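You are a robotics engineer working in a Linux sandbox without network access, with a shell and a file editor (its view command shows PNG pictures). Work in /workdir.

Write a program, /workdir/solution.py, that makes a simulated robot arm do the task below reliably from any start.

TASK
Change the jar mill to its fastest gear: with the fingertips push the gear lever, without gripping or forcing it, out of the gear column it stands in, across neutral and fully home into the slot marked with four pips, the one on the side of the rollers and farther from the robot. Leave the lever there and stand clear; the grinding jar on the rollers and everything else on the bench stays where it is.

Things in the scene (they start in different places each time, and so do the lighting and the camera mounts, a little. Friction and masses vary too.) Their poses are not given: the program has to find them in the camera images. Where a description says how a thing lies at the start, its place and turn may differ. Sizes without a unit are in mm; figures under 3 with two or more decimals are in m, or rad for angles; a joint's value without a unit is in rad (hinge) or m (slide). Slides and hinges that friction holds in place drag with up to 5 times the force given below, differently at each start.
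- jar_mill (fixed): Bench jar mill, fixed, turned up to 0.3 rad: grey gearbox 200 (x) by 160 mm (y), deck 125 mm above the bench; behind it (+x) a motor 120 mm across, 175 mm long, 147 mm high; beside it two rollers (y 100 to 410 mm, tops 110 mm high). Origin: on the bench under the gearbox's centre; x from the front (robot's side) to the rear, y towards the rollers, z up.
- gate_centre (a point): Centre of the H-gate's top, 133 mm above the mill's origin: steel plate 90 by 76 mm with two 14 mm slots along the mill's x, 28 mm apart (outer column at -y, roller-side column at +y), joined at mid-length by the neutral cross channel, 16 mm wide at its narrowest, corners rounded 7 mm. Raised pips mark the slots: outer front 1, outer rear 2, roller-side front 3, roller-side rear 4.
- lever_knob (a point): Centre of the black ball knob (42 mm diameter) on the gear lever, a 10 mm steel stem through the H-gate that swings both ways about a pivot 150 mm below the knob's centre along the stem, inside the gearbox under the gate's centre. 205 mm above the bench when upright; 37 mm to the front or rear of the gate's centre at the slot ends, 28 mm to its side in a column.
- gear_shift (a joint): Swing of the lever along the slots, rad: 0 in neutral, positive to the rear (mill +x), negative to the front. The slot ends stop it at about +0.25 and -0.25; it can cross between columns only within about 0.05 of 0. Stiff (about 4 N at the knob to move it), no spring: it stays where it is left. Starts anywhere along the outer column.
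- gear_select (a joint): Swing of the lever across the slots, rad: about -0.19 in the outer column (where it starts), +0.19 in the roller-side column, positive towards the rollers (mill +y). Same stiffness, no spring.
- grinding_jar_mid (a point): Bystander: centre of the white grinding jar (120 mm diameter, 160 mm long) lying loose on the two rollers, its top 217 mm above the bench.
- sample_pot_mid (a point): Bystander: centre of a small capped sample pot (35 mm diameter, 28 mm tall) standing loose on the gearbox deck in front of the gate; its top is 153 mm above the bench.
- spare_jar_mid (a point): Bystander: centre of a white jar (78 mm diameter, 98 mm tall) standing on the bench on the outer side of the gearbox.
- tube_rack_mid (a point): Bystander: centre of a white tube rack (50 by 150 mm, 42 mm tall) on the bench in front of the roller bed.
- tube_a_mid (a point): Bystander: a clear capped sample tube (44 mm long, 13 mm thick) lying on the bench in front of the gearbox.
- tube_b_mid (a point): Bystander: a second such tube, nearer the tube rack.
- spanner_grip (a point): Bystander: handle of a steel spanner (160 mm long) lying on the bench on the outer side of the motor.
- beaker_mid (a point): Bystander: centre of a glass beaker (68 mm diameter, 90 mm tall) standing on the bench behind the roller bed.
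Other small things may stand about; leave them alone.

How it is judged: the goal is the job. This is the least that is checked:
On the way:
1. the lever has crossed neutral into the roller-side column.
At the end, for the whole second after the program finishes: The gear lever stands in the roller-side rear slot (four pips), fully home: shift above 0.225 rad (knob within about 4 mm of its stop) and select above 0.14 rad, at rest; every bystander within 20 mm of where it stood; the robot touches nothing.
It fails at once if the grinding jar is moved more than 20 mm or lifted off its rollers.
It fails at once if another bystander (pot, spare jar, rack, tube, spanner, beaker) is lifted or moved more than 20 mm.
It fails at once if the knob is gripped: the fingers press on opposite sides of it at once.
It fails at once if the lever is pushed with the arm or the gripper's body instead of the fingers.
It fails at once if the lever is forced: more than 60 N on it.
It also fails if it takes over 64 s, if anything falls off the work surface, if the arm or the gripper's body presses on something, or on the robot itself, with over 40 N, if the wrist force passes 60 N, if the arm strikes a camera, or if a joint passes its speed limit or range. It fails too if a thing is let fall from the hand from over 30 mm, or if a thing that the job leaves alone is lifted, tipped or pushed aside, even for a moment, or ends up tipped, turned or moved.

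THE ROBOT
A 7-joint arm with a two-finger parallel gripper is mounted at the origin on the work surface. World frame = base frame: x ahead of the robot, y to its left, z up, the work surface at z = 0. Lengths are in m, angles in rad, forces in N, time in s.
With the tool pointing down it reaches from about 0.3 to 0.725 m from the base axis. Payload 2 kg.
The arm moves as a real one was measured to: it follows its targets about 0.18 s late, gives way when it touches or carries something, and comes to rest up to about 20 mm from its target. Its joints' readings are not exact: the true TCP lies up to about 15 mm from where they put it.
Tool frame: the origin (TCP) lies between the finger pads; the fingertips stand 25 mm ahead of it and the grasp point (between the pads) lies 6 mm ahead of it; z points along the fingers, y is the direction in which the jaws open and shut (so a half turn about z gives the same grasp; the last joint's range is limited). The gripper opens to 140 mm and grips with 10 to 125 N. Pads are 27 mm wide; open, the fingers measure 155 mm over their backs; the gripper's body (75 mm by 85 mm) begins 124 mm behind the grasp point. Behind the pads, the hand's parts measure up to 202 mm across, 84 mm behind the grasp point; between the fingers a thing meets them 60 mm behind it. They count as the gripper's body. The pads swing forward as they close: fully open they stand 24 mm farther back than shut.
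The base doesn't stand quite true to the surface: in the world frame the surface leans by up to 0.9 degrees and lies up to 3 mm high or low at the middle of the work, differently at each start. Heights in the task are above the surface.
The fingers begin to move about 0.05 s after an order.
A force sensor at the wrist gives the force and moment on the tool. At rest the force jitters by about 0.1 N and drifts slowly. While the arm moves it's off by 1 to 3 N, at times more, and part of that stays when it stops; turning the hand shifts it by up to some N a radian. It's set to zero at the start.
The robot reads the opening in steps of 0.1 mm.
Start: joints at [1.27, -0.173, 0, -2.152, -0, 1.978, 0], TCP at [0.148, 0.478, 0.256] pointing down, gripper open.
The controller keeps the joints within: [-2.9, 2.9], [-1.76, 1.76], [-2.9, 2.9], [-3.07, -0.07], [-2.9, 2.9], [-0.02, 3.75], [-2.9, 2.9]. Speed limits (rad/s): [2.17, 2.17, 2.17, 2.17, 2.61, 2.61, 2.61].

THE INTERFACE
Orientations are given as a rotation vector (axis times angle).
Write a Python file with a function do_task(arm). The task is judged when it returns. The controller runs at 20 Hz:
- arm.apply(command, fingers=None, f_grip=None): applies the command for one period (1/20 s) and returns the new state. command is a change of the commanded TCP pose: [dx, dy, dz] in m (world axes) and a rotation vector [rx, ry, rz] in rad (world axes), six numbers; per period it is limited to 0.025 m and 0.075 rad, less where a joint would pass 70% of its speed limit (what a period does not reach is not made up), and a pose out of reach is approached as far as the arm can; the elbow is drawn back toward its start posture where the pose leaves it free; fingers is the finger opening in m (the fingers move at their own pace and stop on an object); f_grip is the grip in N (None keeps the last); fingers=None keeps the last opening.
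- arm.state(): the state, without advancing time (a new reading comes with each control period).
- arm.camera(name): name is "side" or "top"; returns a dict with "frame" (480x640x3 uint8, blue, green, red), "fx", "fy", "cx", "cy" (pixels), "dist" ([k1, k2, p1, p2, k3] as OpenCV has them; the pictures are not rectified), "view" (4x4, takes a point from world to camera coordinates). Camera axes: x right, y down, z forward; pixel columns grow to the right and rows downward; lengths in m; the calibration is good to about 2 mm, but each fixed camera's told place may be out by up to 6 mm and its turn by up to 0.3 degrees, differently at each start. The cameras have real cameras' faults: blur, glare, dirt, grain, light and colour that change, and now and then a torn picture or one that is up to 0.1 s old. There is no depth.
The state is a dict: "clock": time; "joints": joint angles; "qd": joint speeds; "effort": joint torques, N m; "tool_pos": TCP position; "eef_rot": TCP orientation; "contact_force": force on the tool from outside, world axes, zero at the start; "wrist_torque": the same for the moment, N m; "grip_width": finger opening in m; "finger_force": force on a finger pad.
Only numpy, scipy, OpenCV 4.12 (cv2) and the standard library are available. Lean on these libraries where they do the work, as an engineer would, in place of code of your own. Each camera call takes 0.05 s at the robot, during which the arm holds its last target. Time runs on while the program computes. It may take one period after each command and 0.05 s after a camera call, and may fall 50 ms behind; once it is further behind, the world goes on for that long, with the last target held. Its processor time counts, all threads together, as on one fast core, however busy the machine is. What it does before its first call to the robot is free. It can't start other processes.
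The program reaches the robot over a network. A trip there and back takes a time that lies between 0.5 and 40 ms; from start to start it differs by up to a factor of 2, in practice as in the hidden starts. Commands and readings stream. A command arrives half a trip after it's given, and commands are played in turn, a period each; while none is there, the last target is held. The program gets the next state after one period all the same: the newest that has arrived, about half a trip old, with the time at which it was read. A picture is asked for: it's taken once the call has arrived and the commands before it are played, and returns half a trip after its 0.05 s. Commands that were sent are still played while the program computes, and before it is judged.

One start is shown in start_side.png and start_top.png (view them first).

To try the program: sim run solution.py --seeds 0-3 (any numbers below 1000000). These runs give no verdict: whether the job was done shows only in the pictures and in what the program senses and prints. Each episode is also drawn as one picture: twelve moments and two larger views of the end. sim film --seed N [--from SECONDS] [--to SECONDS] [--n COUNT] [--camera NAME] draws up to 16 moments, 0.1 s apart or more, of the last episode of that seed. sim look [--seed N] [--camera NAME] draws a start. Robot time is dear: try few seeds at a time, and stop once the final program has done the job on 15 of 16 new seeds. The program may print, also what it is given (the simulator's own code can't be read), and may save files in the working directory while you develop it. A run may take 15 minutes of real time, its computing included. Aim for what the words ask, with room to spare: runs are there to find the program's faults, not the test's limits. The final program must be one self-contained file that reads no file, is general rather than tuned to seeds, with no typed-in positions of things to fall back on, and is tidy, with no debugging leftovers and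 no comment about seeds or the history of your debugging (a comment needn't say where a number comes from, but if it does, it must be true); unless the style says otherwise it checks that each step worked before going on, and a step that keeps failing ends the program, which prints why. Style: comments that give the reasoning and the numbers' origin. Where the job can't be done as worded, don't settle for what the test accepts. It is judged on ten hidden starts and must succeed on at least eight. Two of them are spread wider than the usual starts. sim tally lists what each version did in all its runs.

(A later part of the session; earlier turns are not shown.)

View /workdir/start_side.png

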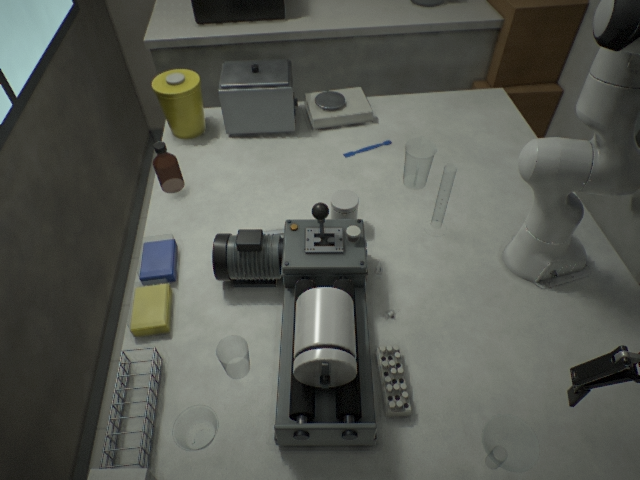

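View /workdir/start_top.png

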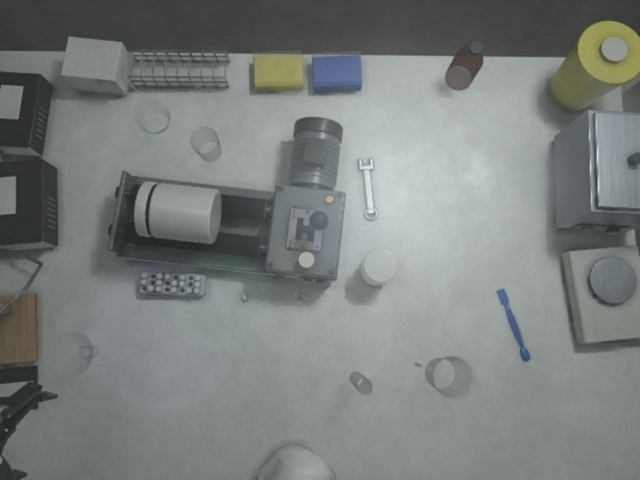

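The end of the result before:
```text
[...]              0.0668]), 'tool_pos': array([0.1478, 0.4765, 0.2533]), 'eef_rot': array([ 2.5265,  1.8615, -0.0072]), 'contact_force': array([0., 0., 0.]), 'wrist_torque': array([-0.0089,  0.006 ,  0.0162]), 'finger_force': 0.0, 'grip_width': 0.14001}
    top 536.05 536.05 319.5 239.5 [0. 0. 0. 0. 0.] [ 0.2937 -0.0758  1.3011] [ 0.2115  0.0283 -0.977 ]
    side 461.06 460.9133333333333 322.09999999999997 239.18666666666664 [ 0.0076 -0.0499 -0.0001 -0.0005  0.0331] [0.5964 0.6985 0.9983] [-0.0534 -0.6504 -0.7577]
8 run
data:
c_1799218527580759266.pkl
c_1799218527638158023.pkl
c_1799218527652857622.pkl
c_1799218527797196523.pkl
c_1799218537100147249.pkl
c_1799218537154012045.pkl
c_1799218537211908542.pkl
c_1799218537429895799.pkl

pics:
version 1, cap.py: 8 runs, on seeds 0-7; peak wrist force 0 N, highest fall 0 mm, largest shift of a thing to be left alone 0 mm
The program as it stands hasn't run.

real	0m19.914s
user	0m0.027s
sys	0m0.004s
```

```bash
cd /workdir; cat > mont.py <<'E'
import pickle,glob,cv2,numpy as np
D=[pickle.load(open(f,'rb')) for f in sorted(glob.glob('data/c_*'))]
for n in('top','side'):
    ims=[d[n][0]['frame'] for d in D]
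    cv2.imwrite(f'm_{n}.png',np.vstack([np.hstack(ims[i:i+3]+[ims[0]*0]*(3-len(ims[i:i+3]))) for i in range(0,8,3)]))
E
python3 mont.py
```

View /workdir/m_top.png

View /workdir/m_side.png

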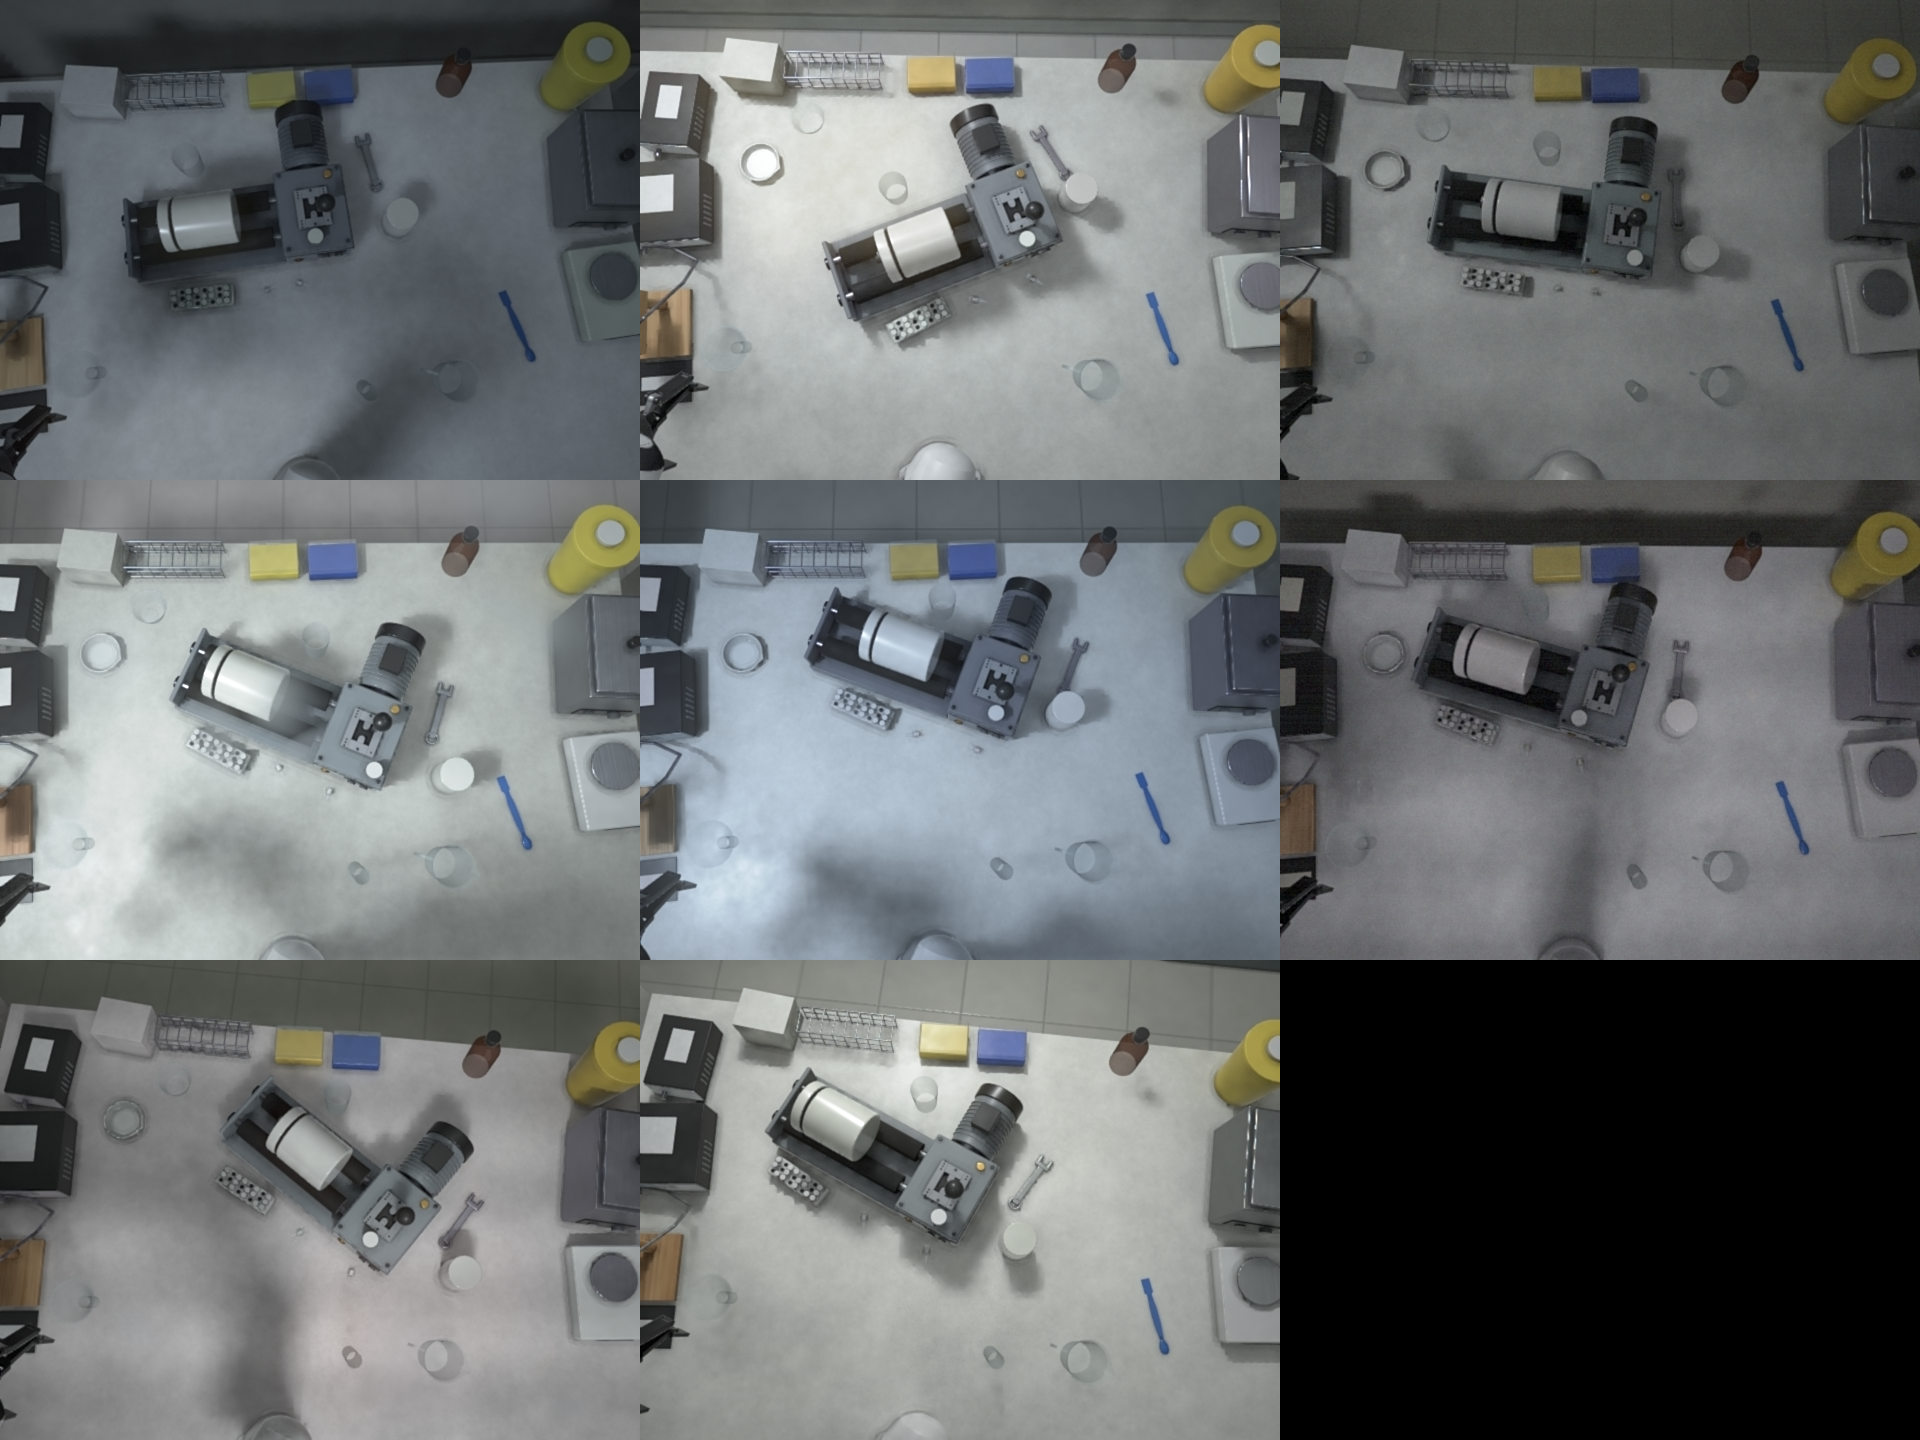

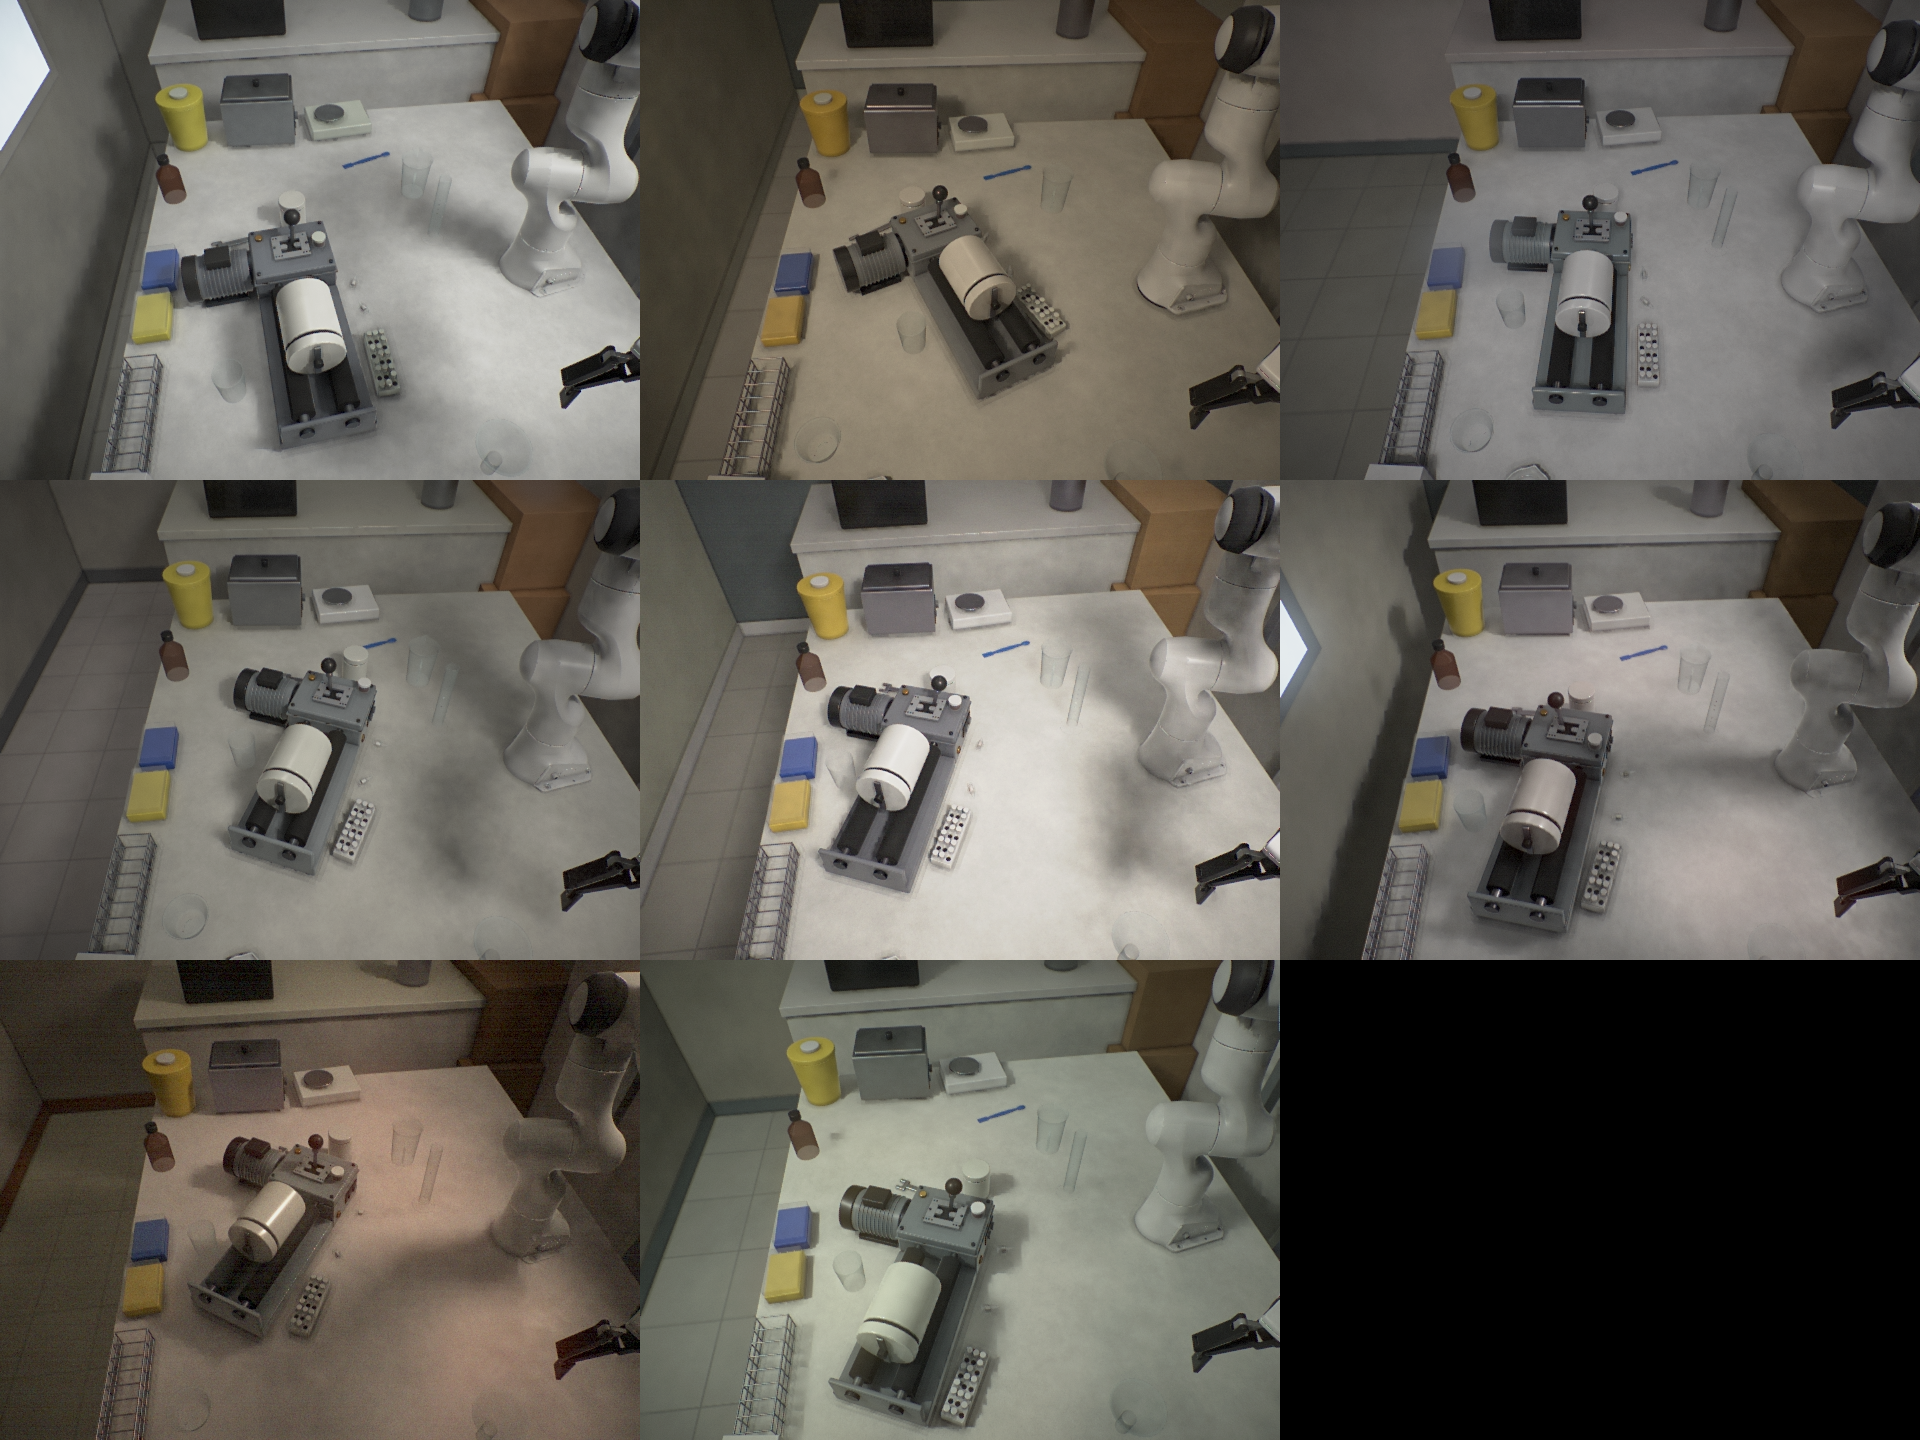

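```bash
cd /workdir; cat > zoom.py <<'E'
import pickle,glob,cv2,numpy as np
D=[pickle.load(open(f,'rb')) for f in sorted(glob.glob('data/c_*'))]
T=[(315,208),(374,211),(343,228),(365,252),(358,201),(328,209),(390,253),(310,224)]
S=[(291,240),(296,218),(311,228),(330,210),(287,222),(285,242),(313,205),(305,250)]
for n,C in(('top',T),('side',S)):
    ims=[]
    for d,(u,v) in zip(D,C):
        f=np.mean([c['frame'] for c in d[n]],0)[v-55:v+55,u-55:u+55]
        f=np.clip(f/np.percentile(f,97)*255,0,255).astype(np.uint8)
        ims.append(cv2.resize(f,(480,480),interpolation=cv2.INTER_CUBIC))
    cv2.imwrite(f'm_{n}.png',np.vstack([np.hstack(ims[i:i+4]) for i in range(0,8,4)]))
E
python3 zoom.py
```

View /workdir/m_top.png

View /workdir/m_side.png

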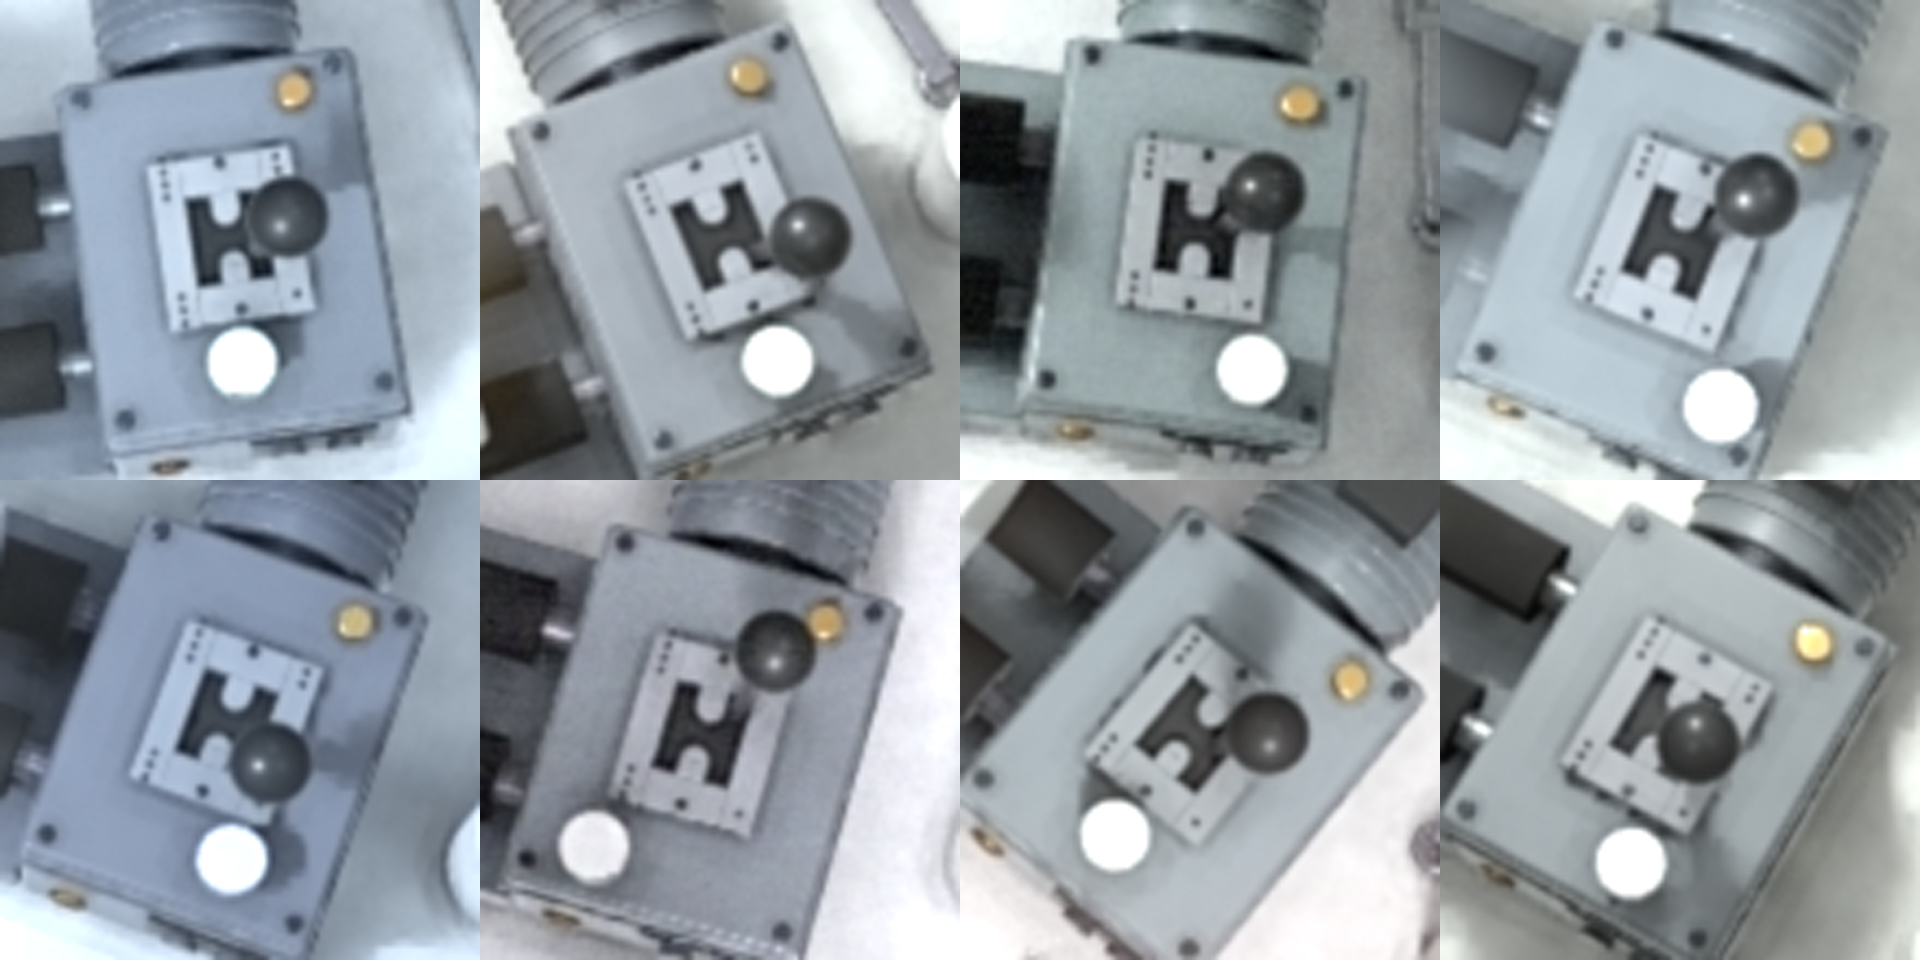

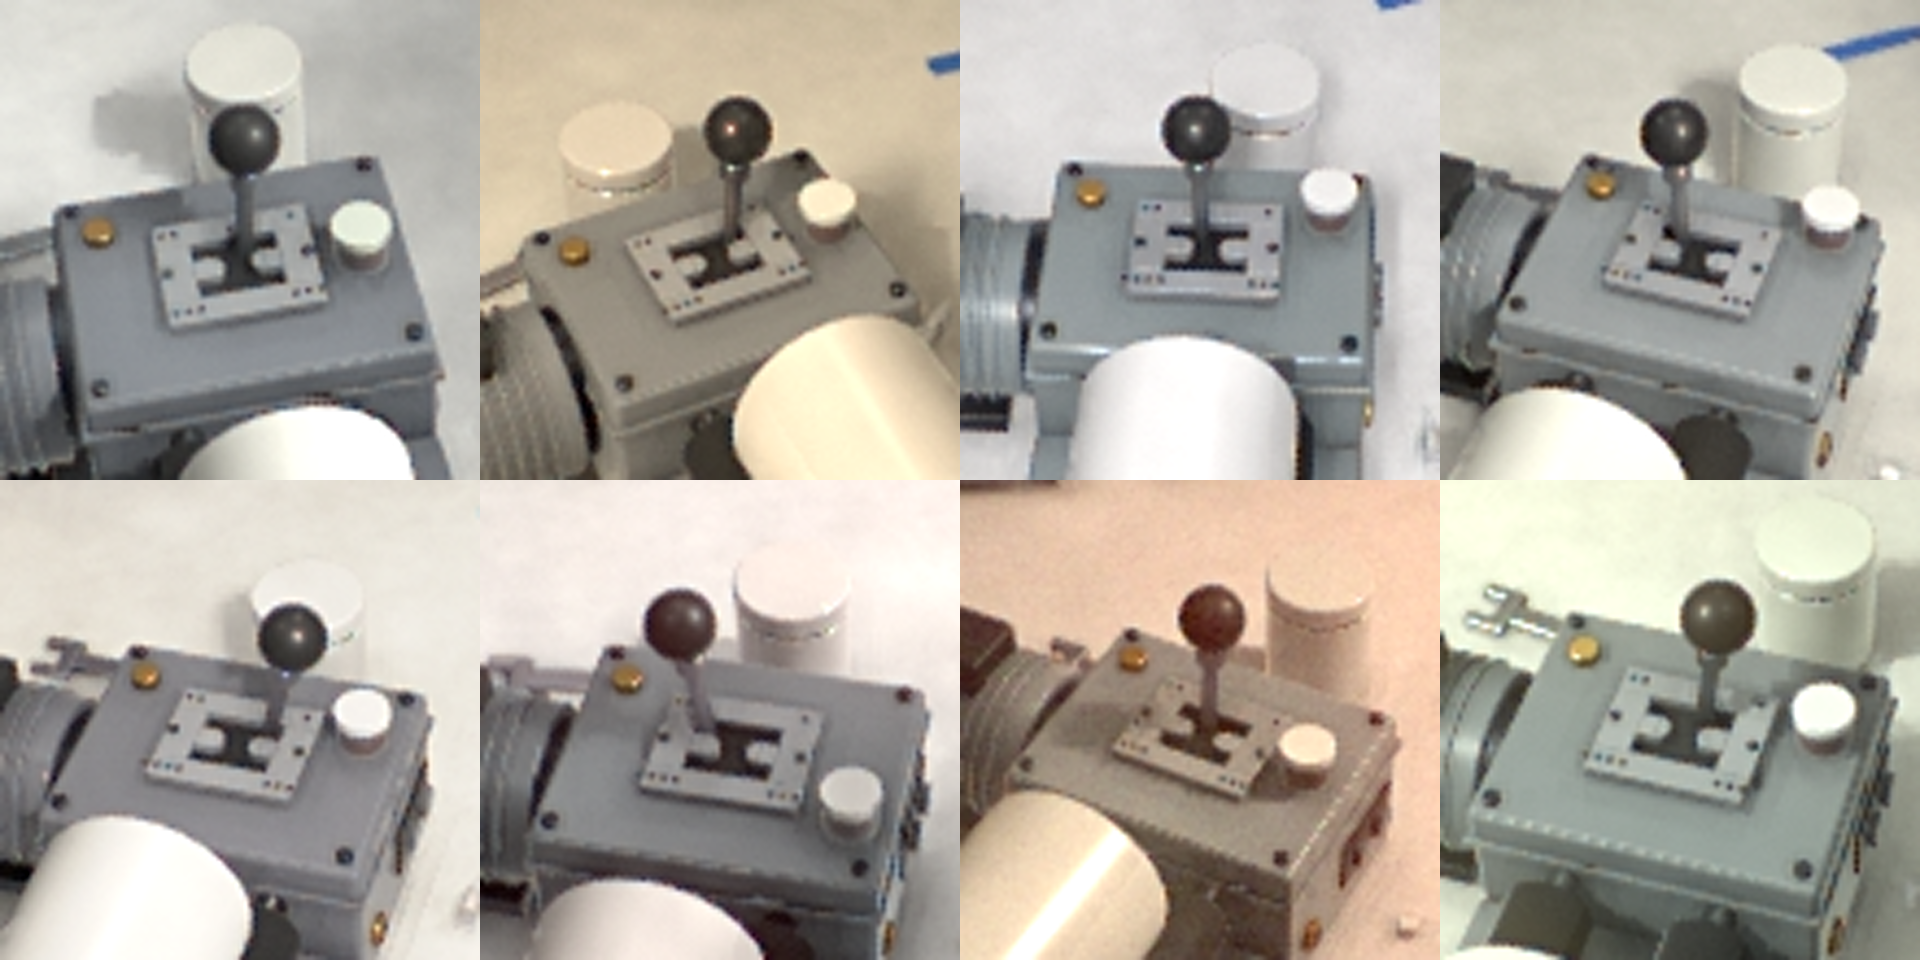

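```bash
cd /workdir; cat > rect.py <<'E'
import pickle,glob,cv2,numpy as np
from scipy.optimize import minimize
D=[pickle.load(open(f,'rb')) for f in sorted(glob.glob('data/c_*'))]
T=[(315,208),(374,211),(343,228),(365,252),(358,201),(328,209),(390,253),(310,224)]
def proj(c,P):
    V=np.array(c['view']);q=P@V[:3,:3].T+V[:3,3];x=q[...,0]/q[...,2];y=q[...,1]/q[...,2]
    return x*c['fx']+c['cx'],y*c['fy']+c['cy']
def rect(c,im,p,h,r,z):
    g=np.arange(-h,h+1e-9,r);X,Y=np.meshgrid(g,g);cs,sn=np.cos(p[2]),np.sin(p[2])
    u,v=proj(c,np.stack([p[0]+cs*X-sn*Y,p[1]+sn*X+cs*Y,X*0+z],-1))
    return cv2.remap(im,u.astype('f4'),v.astype('f4'),cv2.INTER_CUBIC),X,Y
acc=[];acc2=[]
for d,(u,v) in zip(D,T):
    c=d['top'][0];im=np.mean([k['frame'] for k in d['top']],0).astype('f4');g=im.mean(2)
    V=np.array(c['view']);o=-V[:3,:3].T@V[:3,3];r=V[:3,:3].T@[(u-c['cx'])/c['fx'],(v-c['cy'])/c['fy'],1];P=o+r*(.133-o[2])/r[2]
    _,X,Y=rect(c,g,[0,0,0],.055,.001,.133)
    t=np.where((abs(X)<.045)&(abs(Y)<.038),1,.7);t[((abs(X)<.025)&(abs(abs(Y)-.014)<.007))|((abs(X)<.009)&(abs(Y)<.014))]=.2
    t=cv2.GaussianBlur(t,(0,0),1.5);m=Y>-.005
    f=lambda p:-np.corrcoef(rect(c,g,p*[.01,.01,.2],.055,.001,.133)[0][m],t[m])[0,1]
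    b=min((minimize(f,x0,method='Nelder-Mead',options=dict(initial_simplex=np.vstack([x0,x0+.4*np.eye(3)]))) for x0 in [np.array([P[0]*100,P[1]*100,a*5]) for a in(-.6,-.3,0,.3)]),key=lambda r:r.fun)
    p=b.x*[.01,.01,.2];print(p,b.fun)
    a=rect(c,im,p,.12,.00025,.133)[0];acc.append(a/np.median(a[300:660,300:660],(0,1))*130)
    a=rect(c,im,p,.12,.00025,.127)[0];acc2.append(a/np.median(a[300:660,300:660],(0,1))*130)
o=np.hstack([np.median(acc,0),np.median(acc2,0)]).clip(0,255).astype('u1')
cv2.imwrite('m.png',o)
E
python3 rect.py
```

View /workdir/m.png

```text
[ 0.62690669 -0.03565993  0.10279   ] -0.860250328097422
[ 0.60229092 -0.16113927  0.38109715] -0.8589757523979784
[ 0.58966358 -0.11456671 -0.12273205] -0.8750973970661176
[ 0.52376684 -0.1625558  -0.39602258] -0.869807695690625
[ 0.62942217 -0.14315018 -0.36929056] -0.9113767265010143
[ 0.6214256  -0.07494904 -0.26850615] -0.8623606868330566
[ 0.53092517 -0.20345462 -0.60092187] -0.6886628366170787
[ 0.57837328 -0.00883135 -0.41300484] -0.8262004597988357
```

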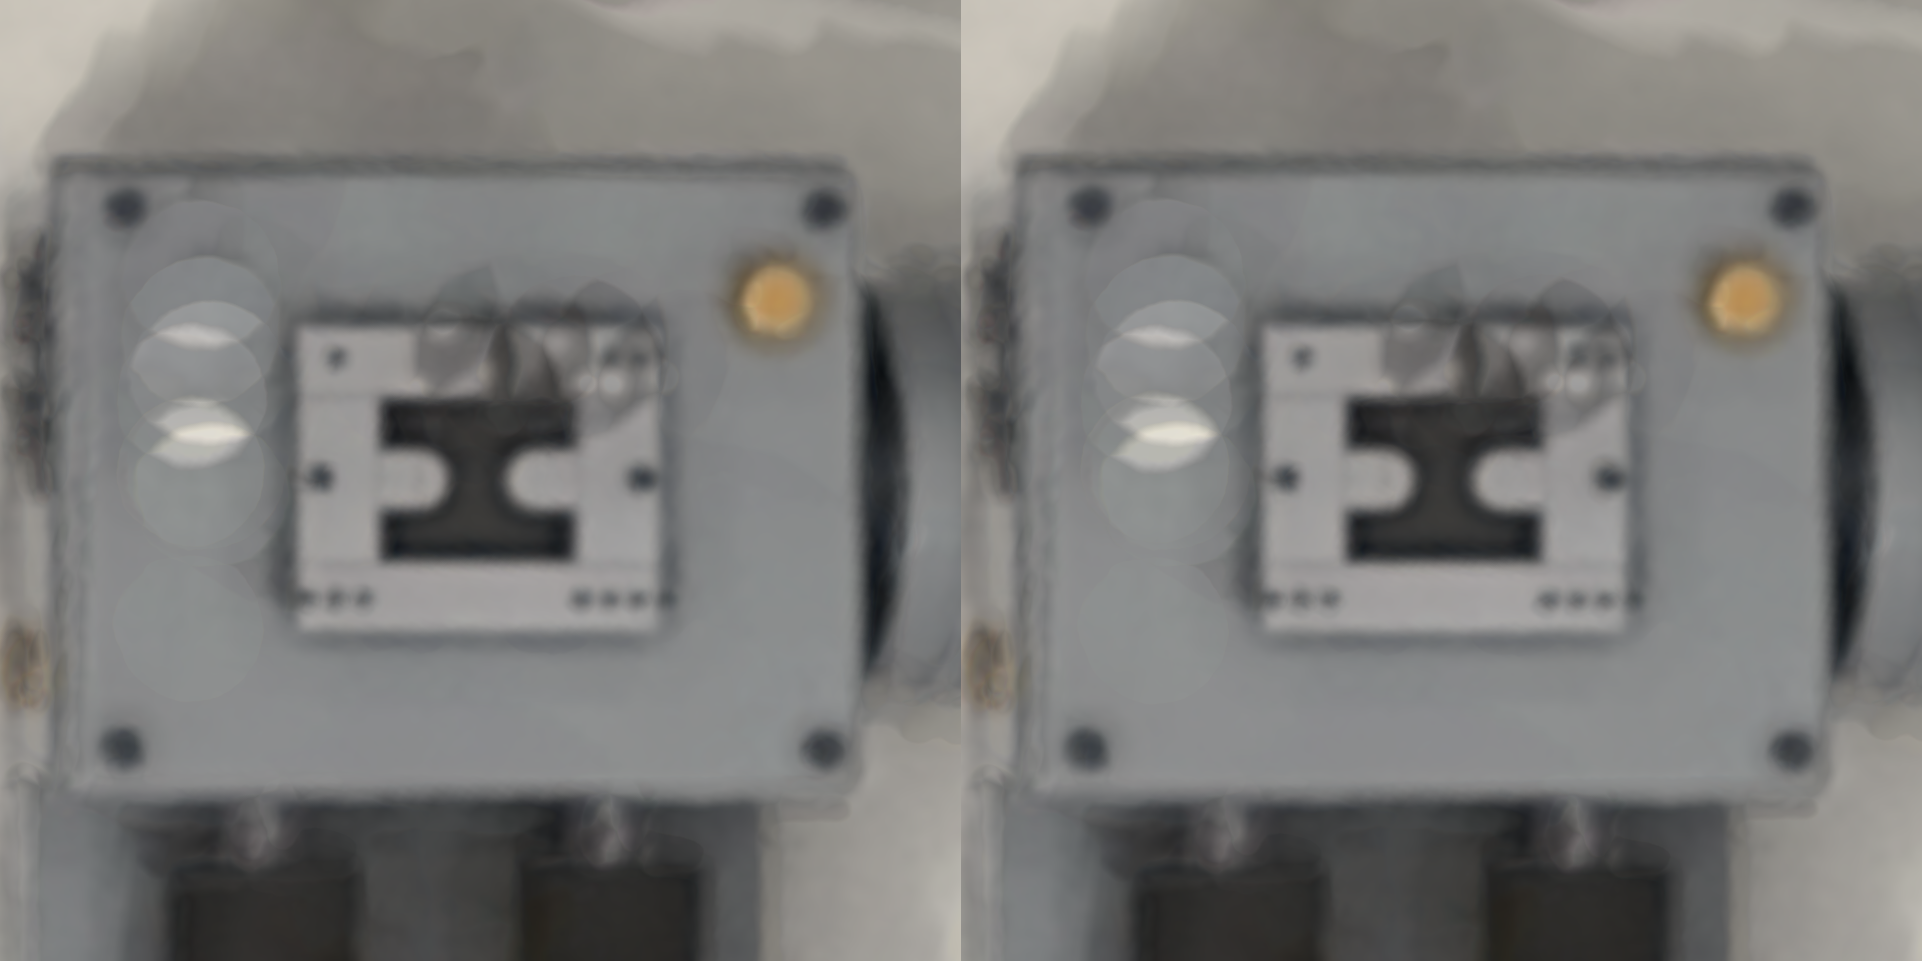

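```bash
cd /workdir; cat > vis.py <<'E'
import cv2
import numpy as np
from scipy.optimize import least_squares
from scipy.spatial.transform import Rotation

# ---- The mill, in its own frame (m); from the task text unless noted ----
GATE_Z = 0.133
PIVOT_Z = 0.055            # knob centre 205 mm up when upright, less the 150 mm stem
STEM = 0.150
KNOB_R = 0.021
KNOB_END_X = 0.037         # knob offset at a slot's end
KNOB_COLUMN_Y = 0.028      # knob offset in a column
# Measured on top pictures rectified to the gate's plane:
SLOT_HALF_LENGTH = 0.0245
DECK_SCREW = (0.088, 0.068)
DECK_SCREW_Z = 0.127       # the heads stand a little proud of the 125 mm deck


class Failure(Exception):
    """A step has failed for good; the message says why."""


def yaw_matrix(yaw):
    return Rotation.from_rotvec([0, 0, yaw]).as_matrix()


def to_world(pose, points):
    """Mill frame to world frame; pose is (x, y, yaw)."""
    return points @ yaw_matrix(pose[2]).T + [pose[0], pose[1], 0]


def knob_at(x, y):
    """Centre of the knob in the mill frame: it moves on a sphere about the pivot."""
    x, y = np.broadcast_arrays(x, y)
    return np.stack([x, y, PIVOT_Z + np.sqrt(STEM**2 - x**2 - y**2)], -1)


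class Picture:
    """Several frames of one camera merged into a log-brightness picture.

    In logarithms, exposure and shadows add a level instead of scaling the contrast.
    The median of the frames thins the grain and outvotes a torn frame.
    """

    def __init__(self, shots):
        self.cam = shots[0]
        self.view = np.asarray(self.cam["view"], float)
        self.eye = -self.view[:3, :3].T @ self.view[:3, 3]
        logs = [np.log(cv2.cvtColor(s["frame"], cv2.COLOR_BGR2GRAY).astype(np.float32) + 8) for s in shots]
        self.log = np.median([g - g.mean() for g in logs], axis=0)

    def project(self, points):
        """Pixels of world points (OpenCV's lens model, without projectPoints' costly Jacobian)."""
        q = points @ self.view[:3, :3].T + self.view[:3, 3]
        x, y = q[..., 0] / q[..., 2], q[..., 1] / q[..., 2]
        k1, k2, p1, p2, k3 = self.cam["dist"]
        r2 = x * x + y * y
        radial = 1 + r2 * (k1 + r2 * (k2 + r2 * k3))
        u = x * radial + 2 * p1 * x * y + p2 * (r2 + 2 * x * x)
        v = y * radial + p1 * (r2 + 2 * y * y) + 2 * p2 * x * y
        return np.stack([u * self.cam["fx"] + self.cam["cx"], v * self.cam["fy"] + self.cam["cy"]], -1)

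    def sample(self, pixels):
        """Log brightness at a 2-d array of pixel positions."""
        return cv2.remap(self.log, pixels.astype(np.float32), None, cv2.INTER_CUBIC,
                         borderMode=cv2.BORDER_REPLICATE)


def grid(xs, ys, z):
    x, y = np.meshgrid(xs, ys)
    return np.stack([x, y, np.full_like(x, z)], -1)


def high_pass(image, sigma):
    return image - cv2.GaussianBlur(image, (0, 0), sigma)


def draw_deck(points):
    """Expected log brightness of the deck at mill-frame points (levels judged from pictures)."""
    x, y = points[..., 0], points[..., 1]
    ax, ay = abs(x), abs(y)
    image = np.zeros(x.shape, np.float32)
    image[(ax < 0.047) & (ay < 0.040)] = -0.25                     # shade round the plate
    image[(ax < 0.045) & (ay < 0.038)] = 0.2                       # the plate
    tongues = np.hypot(np.minimum(ax - 0.015, 0), y) < 0.007       # between the two slots
    image[(ax < SLOT_HALF_LENGTH) & (ay < 0.021) & ~tongues] = -0.9
    image[np.hypot(ax - 0.040, y) < 0.003] = -0.6                  # the plate's screws
    image[np.hypot(ax - DECK_SCREW[0], ay - DECK_SCREW[1]) < 0.005] = -0.7
    return image


def search_gate(top):
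    """Coarse mill pose: the drawn deck is matched, at every turn, to the rectified top picture."""
    cell = 0.0025                                                  # about one pixel of the top camera
    xs, ys = np.arange(0.15, 0.95, cell), np.arange(-0.65, 0.65, cell)   # all the arm can reach ahead
    bench = high_pass(top.sample(top.project(grid(xs, ys, GATE_Z))), 4)
    half = 28                                                      # cells: the plate and some deck round it
    span = np.arange(-half, half + 1) * cell
    found = []
    # The gate looks the same after half a turn; within +-1.2 rad its front faces the robot.
    for yaw in np.arange(-1.2, 1.21, 0.1):
        drawn = draw_deck(grid(span, span, 0) @ yaw_matrix(yaw))
        drawn = high_pass(cv2.GaussianBlur(drawn, (0, 0), 0.7), 4)
        _, score, _, (col, row) = cv2.minMaxLoc(cv2.matchTemplate(bench, drawn, cv2.TM_CCOEFF_NORMED))
        found.append((score, np.array([xs[col + half], ys[row + half], yaw])))
    return [pose for _, pose in sorted(found, key=lambda f: -f[0])]


class DeckModel:
    """The drawn deck, for aligning with a picture to a fraction of a pixel."""
    CELL = 0.0015

    def __init__(self):
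        self.points = grid(np.arange(-66, 67) * self.CELL, np.arange(-53, 54) * self.CELL, GATE_Z)
        x, y = abs(self.points[..., 0]), abs(self.points[..., 1])
        screws = np.hypot(x - DECK_SCREW[0], y - DECK_SCREW[1])
        self.points[screws < 0.03, 2] = DECK_SCREW_Z
        self.used = ((x < 0.050) & (y < 0.045)) | (screws < 0.009)
        # Drawn three times finer and averaged down, so that edges fall between cells truly.
        fine = draw_deck(grid(np.arange(-199, 200) * self.CELL / 3, np.arange(-160, 161) * self.CELL / 3, 0))
        self.image = cv2.resize(fine, self.points.shape[1::-1], interpolation=cv2.INTER_AREA)

    def fit(self, picture, pose, knob=None):
        """Refine the mill's pose in one picture. Returns the pose and the correlation reached."""
        used = self.used
        if knob is not None:
            used = used & ~self.hidden(picture, pose, knob)

        def detail(image, blur):
            return high_pass(cv2.GaussianBlur(image, (0, 0), blur), 5)[used]

        def seen(p, blur):
            return detail(picture.sample(picture.project(to_world(p, self.points))), blur)

        scale = np.array([0.001, 0.001, 0.015])                    # each moves the plate's rim by about 1 mm
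        for blur in (2.0, 0.5):                                    # blurred first, for a wider basin
            drawn = detail(self.image, np.hypot(blur, 1.0))        # the camera blurs by about a cell
            start = pose
            # The step's unknowns are counted from 1, so that the relative diff_step is a fixed length.
            fit = least_squares(lambda s: seen(start + (s[:3] - 1) * scale, blur) - s[3] * drawn, np.ones(4),
                                jac=lambda s: np.stack([(seen(start + (s[:3] - 1 + 0.3 * e) * scale, blur)
                                                         - seen(start + (s[:3] - 1 - 0.3 * e) * scale, blur)) / 0.6
                                                        for e in np.eye(3)] + [-drawn], -1),
                                loss="soft_l1", f_scale=0.08, max_nfev=8, xtol=1e-2)
            pose = start + (fit.x[:3] - 1) * scale
        return pose, np.corrcoef(seen(pose, blur), drawn)[0, 1]

    def hidden(self, picture, pose, knob):
        """Which of the deck's points the knob and its stem cover."""
        rays = to_world(pose, self.points) - picture.eye
        rays /= np.linalg.norm(rays, axis=-1, keepdims=True)
        covered = np.zeros(self.used.shape, bool)
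        pivot = np.array([0, 0, PIVOT_Z])
        for share, radius in [(1, KNOB_R)] + [(s, 0.005) for s in np.arange(0.5, 0.9, 0.04)]:
            centre = to_world(pose, pivot + share * (knob - pivot)) - picture.eye
            covered |= np.linalg.norm(np.cross(rays, centre), axis=-1) < radius + 0.003
        return covered


def outline_score(picture, pose, knobs):
    """For each candidate knob centre: how much of its outline steps from dark to light (0 to 1)."""
    centres = to_world(pose, knobs)
    sight = centres.mean(0) - picture.eye
    across = np.cross(sight, [1, 0, 0])
    up = np.cross(sight, across)
    turn = np.linspace(0, 2 * np.pi, 36, endpoint=False)[:, None]
    ring = np.cos(turn) * across / np.linalg.norm(across) + np.sin(turn) * up / np.linalg.norm(up)
    inner, outer = (picture.sample(picture.project(centres[:, None] + ring * r))
                    for r in (KNOB_R - 0.002, KNOB_R + 0.002))      # about a pixel to either side
    # Saturating keeps one bright neighbour from outweighing the rest of the outline.
    return np.tanh((outer - inner) / 0.4).mean(1)


def find_knob(views):
    """The knob's centre in the mill frame, and its outline score; views are (picture, pose) pairs."""
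    best = np.zeros(3)
    for reach_x, reach_y, step in ((0.044, 0.038, 0.002), (0.003, 0.003, 0.00025)):
        x, y = np.meshgrid(best[0] + np.arange(-reach_x, reach_x + step / 2, step),
                           best[1] + np.arange(-reach_y, reach_y + step / 2, step))
        knobs = knob_at(x.ravel(), y.ravel())
        scores = np.mean([outline_score(picture, pose, knobs) for picture, pose in views], 0)
        best = knobs[scores.argmax()]
    return best, scores.max()


def search_side(deck, side, pose):
    """The cameras may disagree by some 20 mm: find the gate in the side picture near the top camera's pose."""
    margin = 20                                                    # cells, 30 mm
    area = grid(np.arange(-33 - margin, 34 + margin) * deck.CELL, np.arange(-28 - margin, 29 + margin) * deck.CELL, GATE_Z)
    seen = high_pass(side.sample(side.project(to_world(pose, area))), 5)
    drawn = high_pass(cv2.GaussianBlur(deck.image, (0, 0), 1), 5)[25:-25, 33:-33]
    col, row = cv2.minMaxLoc(cv2.matchTemplate(seen, drawn, cv2.TM_CCOEFF_NORMED))[3]
    shift = yaw_matrix(pose[2])[:2, :2] @ (np.array([col, row]) - margin) * deck.CELL
    return pose + [*shift, 0]
E
cat > tv.py <<'E'
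import pickle,glob,time,sys
from vis import *
np.set_printoptions(precision=4,suppress=True)
deck=DeckModel()
for f in sorted(glob.glob('data/c_*')):
    d=pickle.load(open(f,'rb'));t=time.process_time()
    top,side=Picture(d['top'][:3]),Picture(d['side'][:3])
    c=search_gate(top);t1=time.process_time()-t
    pt,st=deck.fit(top,c[0]);ps,ss=deck.fit(side,search_side(deck,side,pt))
    k,_=find_knob([(top,pt),(side,ps)])
    pt,st=deck.fit(top,pt,k);ps,ss=deck.fit(side,ps,k)
    t2=time.process_time()-t
    a,b=find_knob([(top,pt)]),find_knob([(side,ps)])
    print(pt,ps-pt,'%.2f %.2f'%(st,ss),a[0][:2]*1e3,'%.2f'%a[1],b[0][:2]*1e3,'%.2f'%b[1],'t %.2f %.2f'%(t1,t2))
E
OMP_NUM_THREADS=1 python3 tv.py
```

```text
[ 0.6265 -0.036   0.1056] [ 0.0043 -0.0068  0.0074] 0.88 0.82 [-11.5 -26.5] 0.58 [-12.25 -28.5 ] 0.93 t 0.11 0.37
[ 0.6018 -0.1618  0.385 ] [-0.0012  0.0036 -0.0049] 0.88 0.81 [-29.5 -28.5] 0.75 [-30.25 -29.5 ] 0.94 t 0.10 0.34
[ 0.5893 -0.115  -0.1161] [ 0.0022  0.0097 -0.0001] 0.90 0.75 [  6.25 -27.75] 0.74 [  7.25 -28.  ] 0.94 t 0.10 0.38
[ 0.5236 -0.1627 -0.3968] [-0.0066  0.0029  0.0071] 0.93 0.81 [ 22.75 -27.5 ] 0.77 [ 23.25 -27.5 ] 0.94 t 0.10 0.28
[ 0.6293 -0.1434 -0.3697] [0.0032 0.0042 0.0058] 0.90 0.77 [-30.75 -28.5 ] 0.68 [-30.25 -29.5 ] 0.94 t 0.10 0.34
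[ 0.6215 -0.075  -0.2717] [ 0.0019  0.003  -0.0007] 0.92 0.85 [ 35.5  -26.75] 0.84 [ 35.   -28.25] 0.95 t 0.10 0.28
[ 0.5304 -0.2029 -0.6072] [0.0059 0.0017 0.0134] 0.90 0.81 [  8.75 -28.  ] 0.81 [  8.25 -27.75] 0.92 t 0.10 0.30
[ 0.5778 -0.0091 -0.4013] [0.0027 0.0014 0.0002] 0.82 0.83 [-14.25 -28.  ] 0.79 [-14.5 -29.5] 0.93 t 0.09 0.31
```

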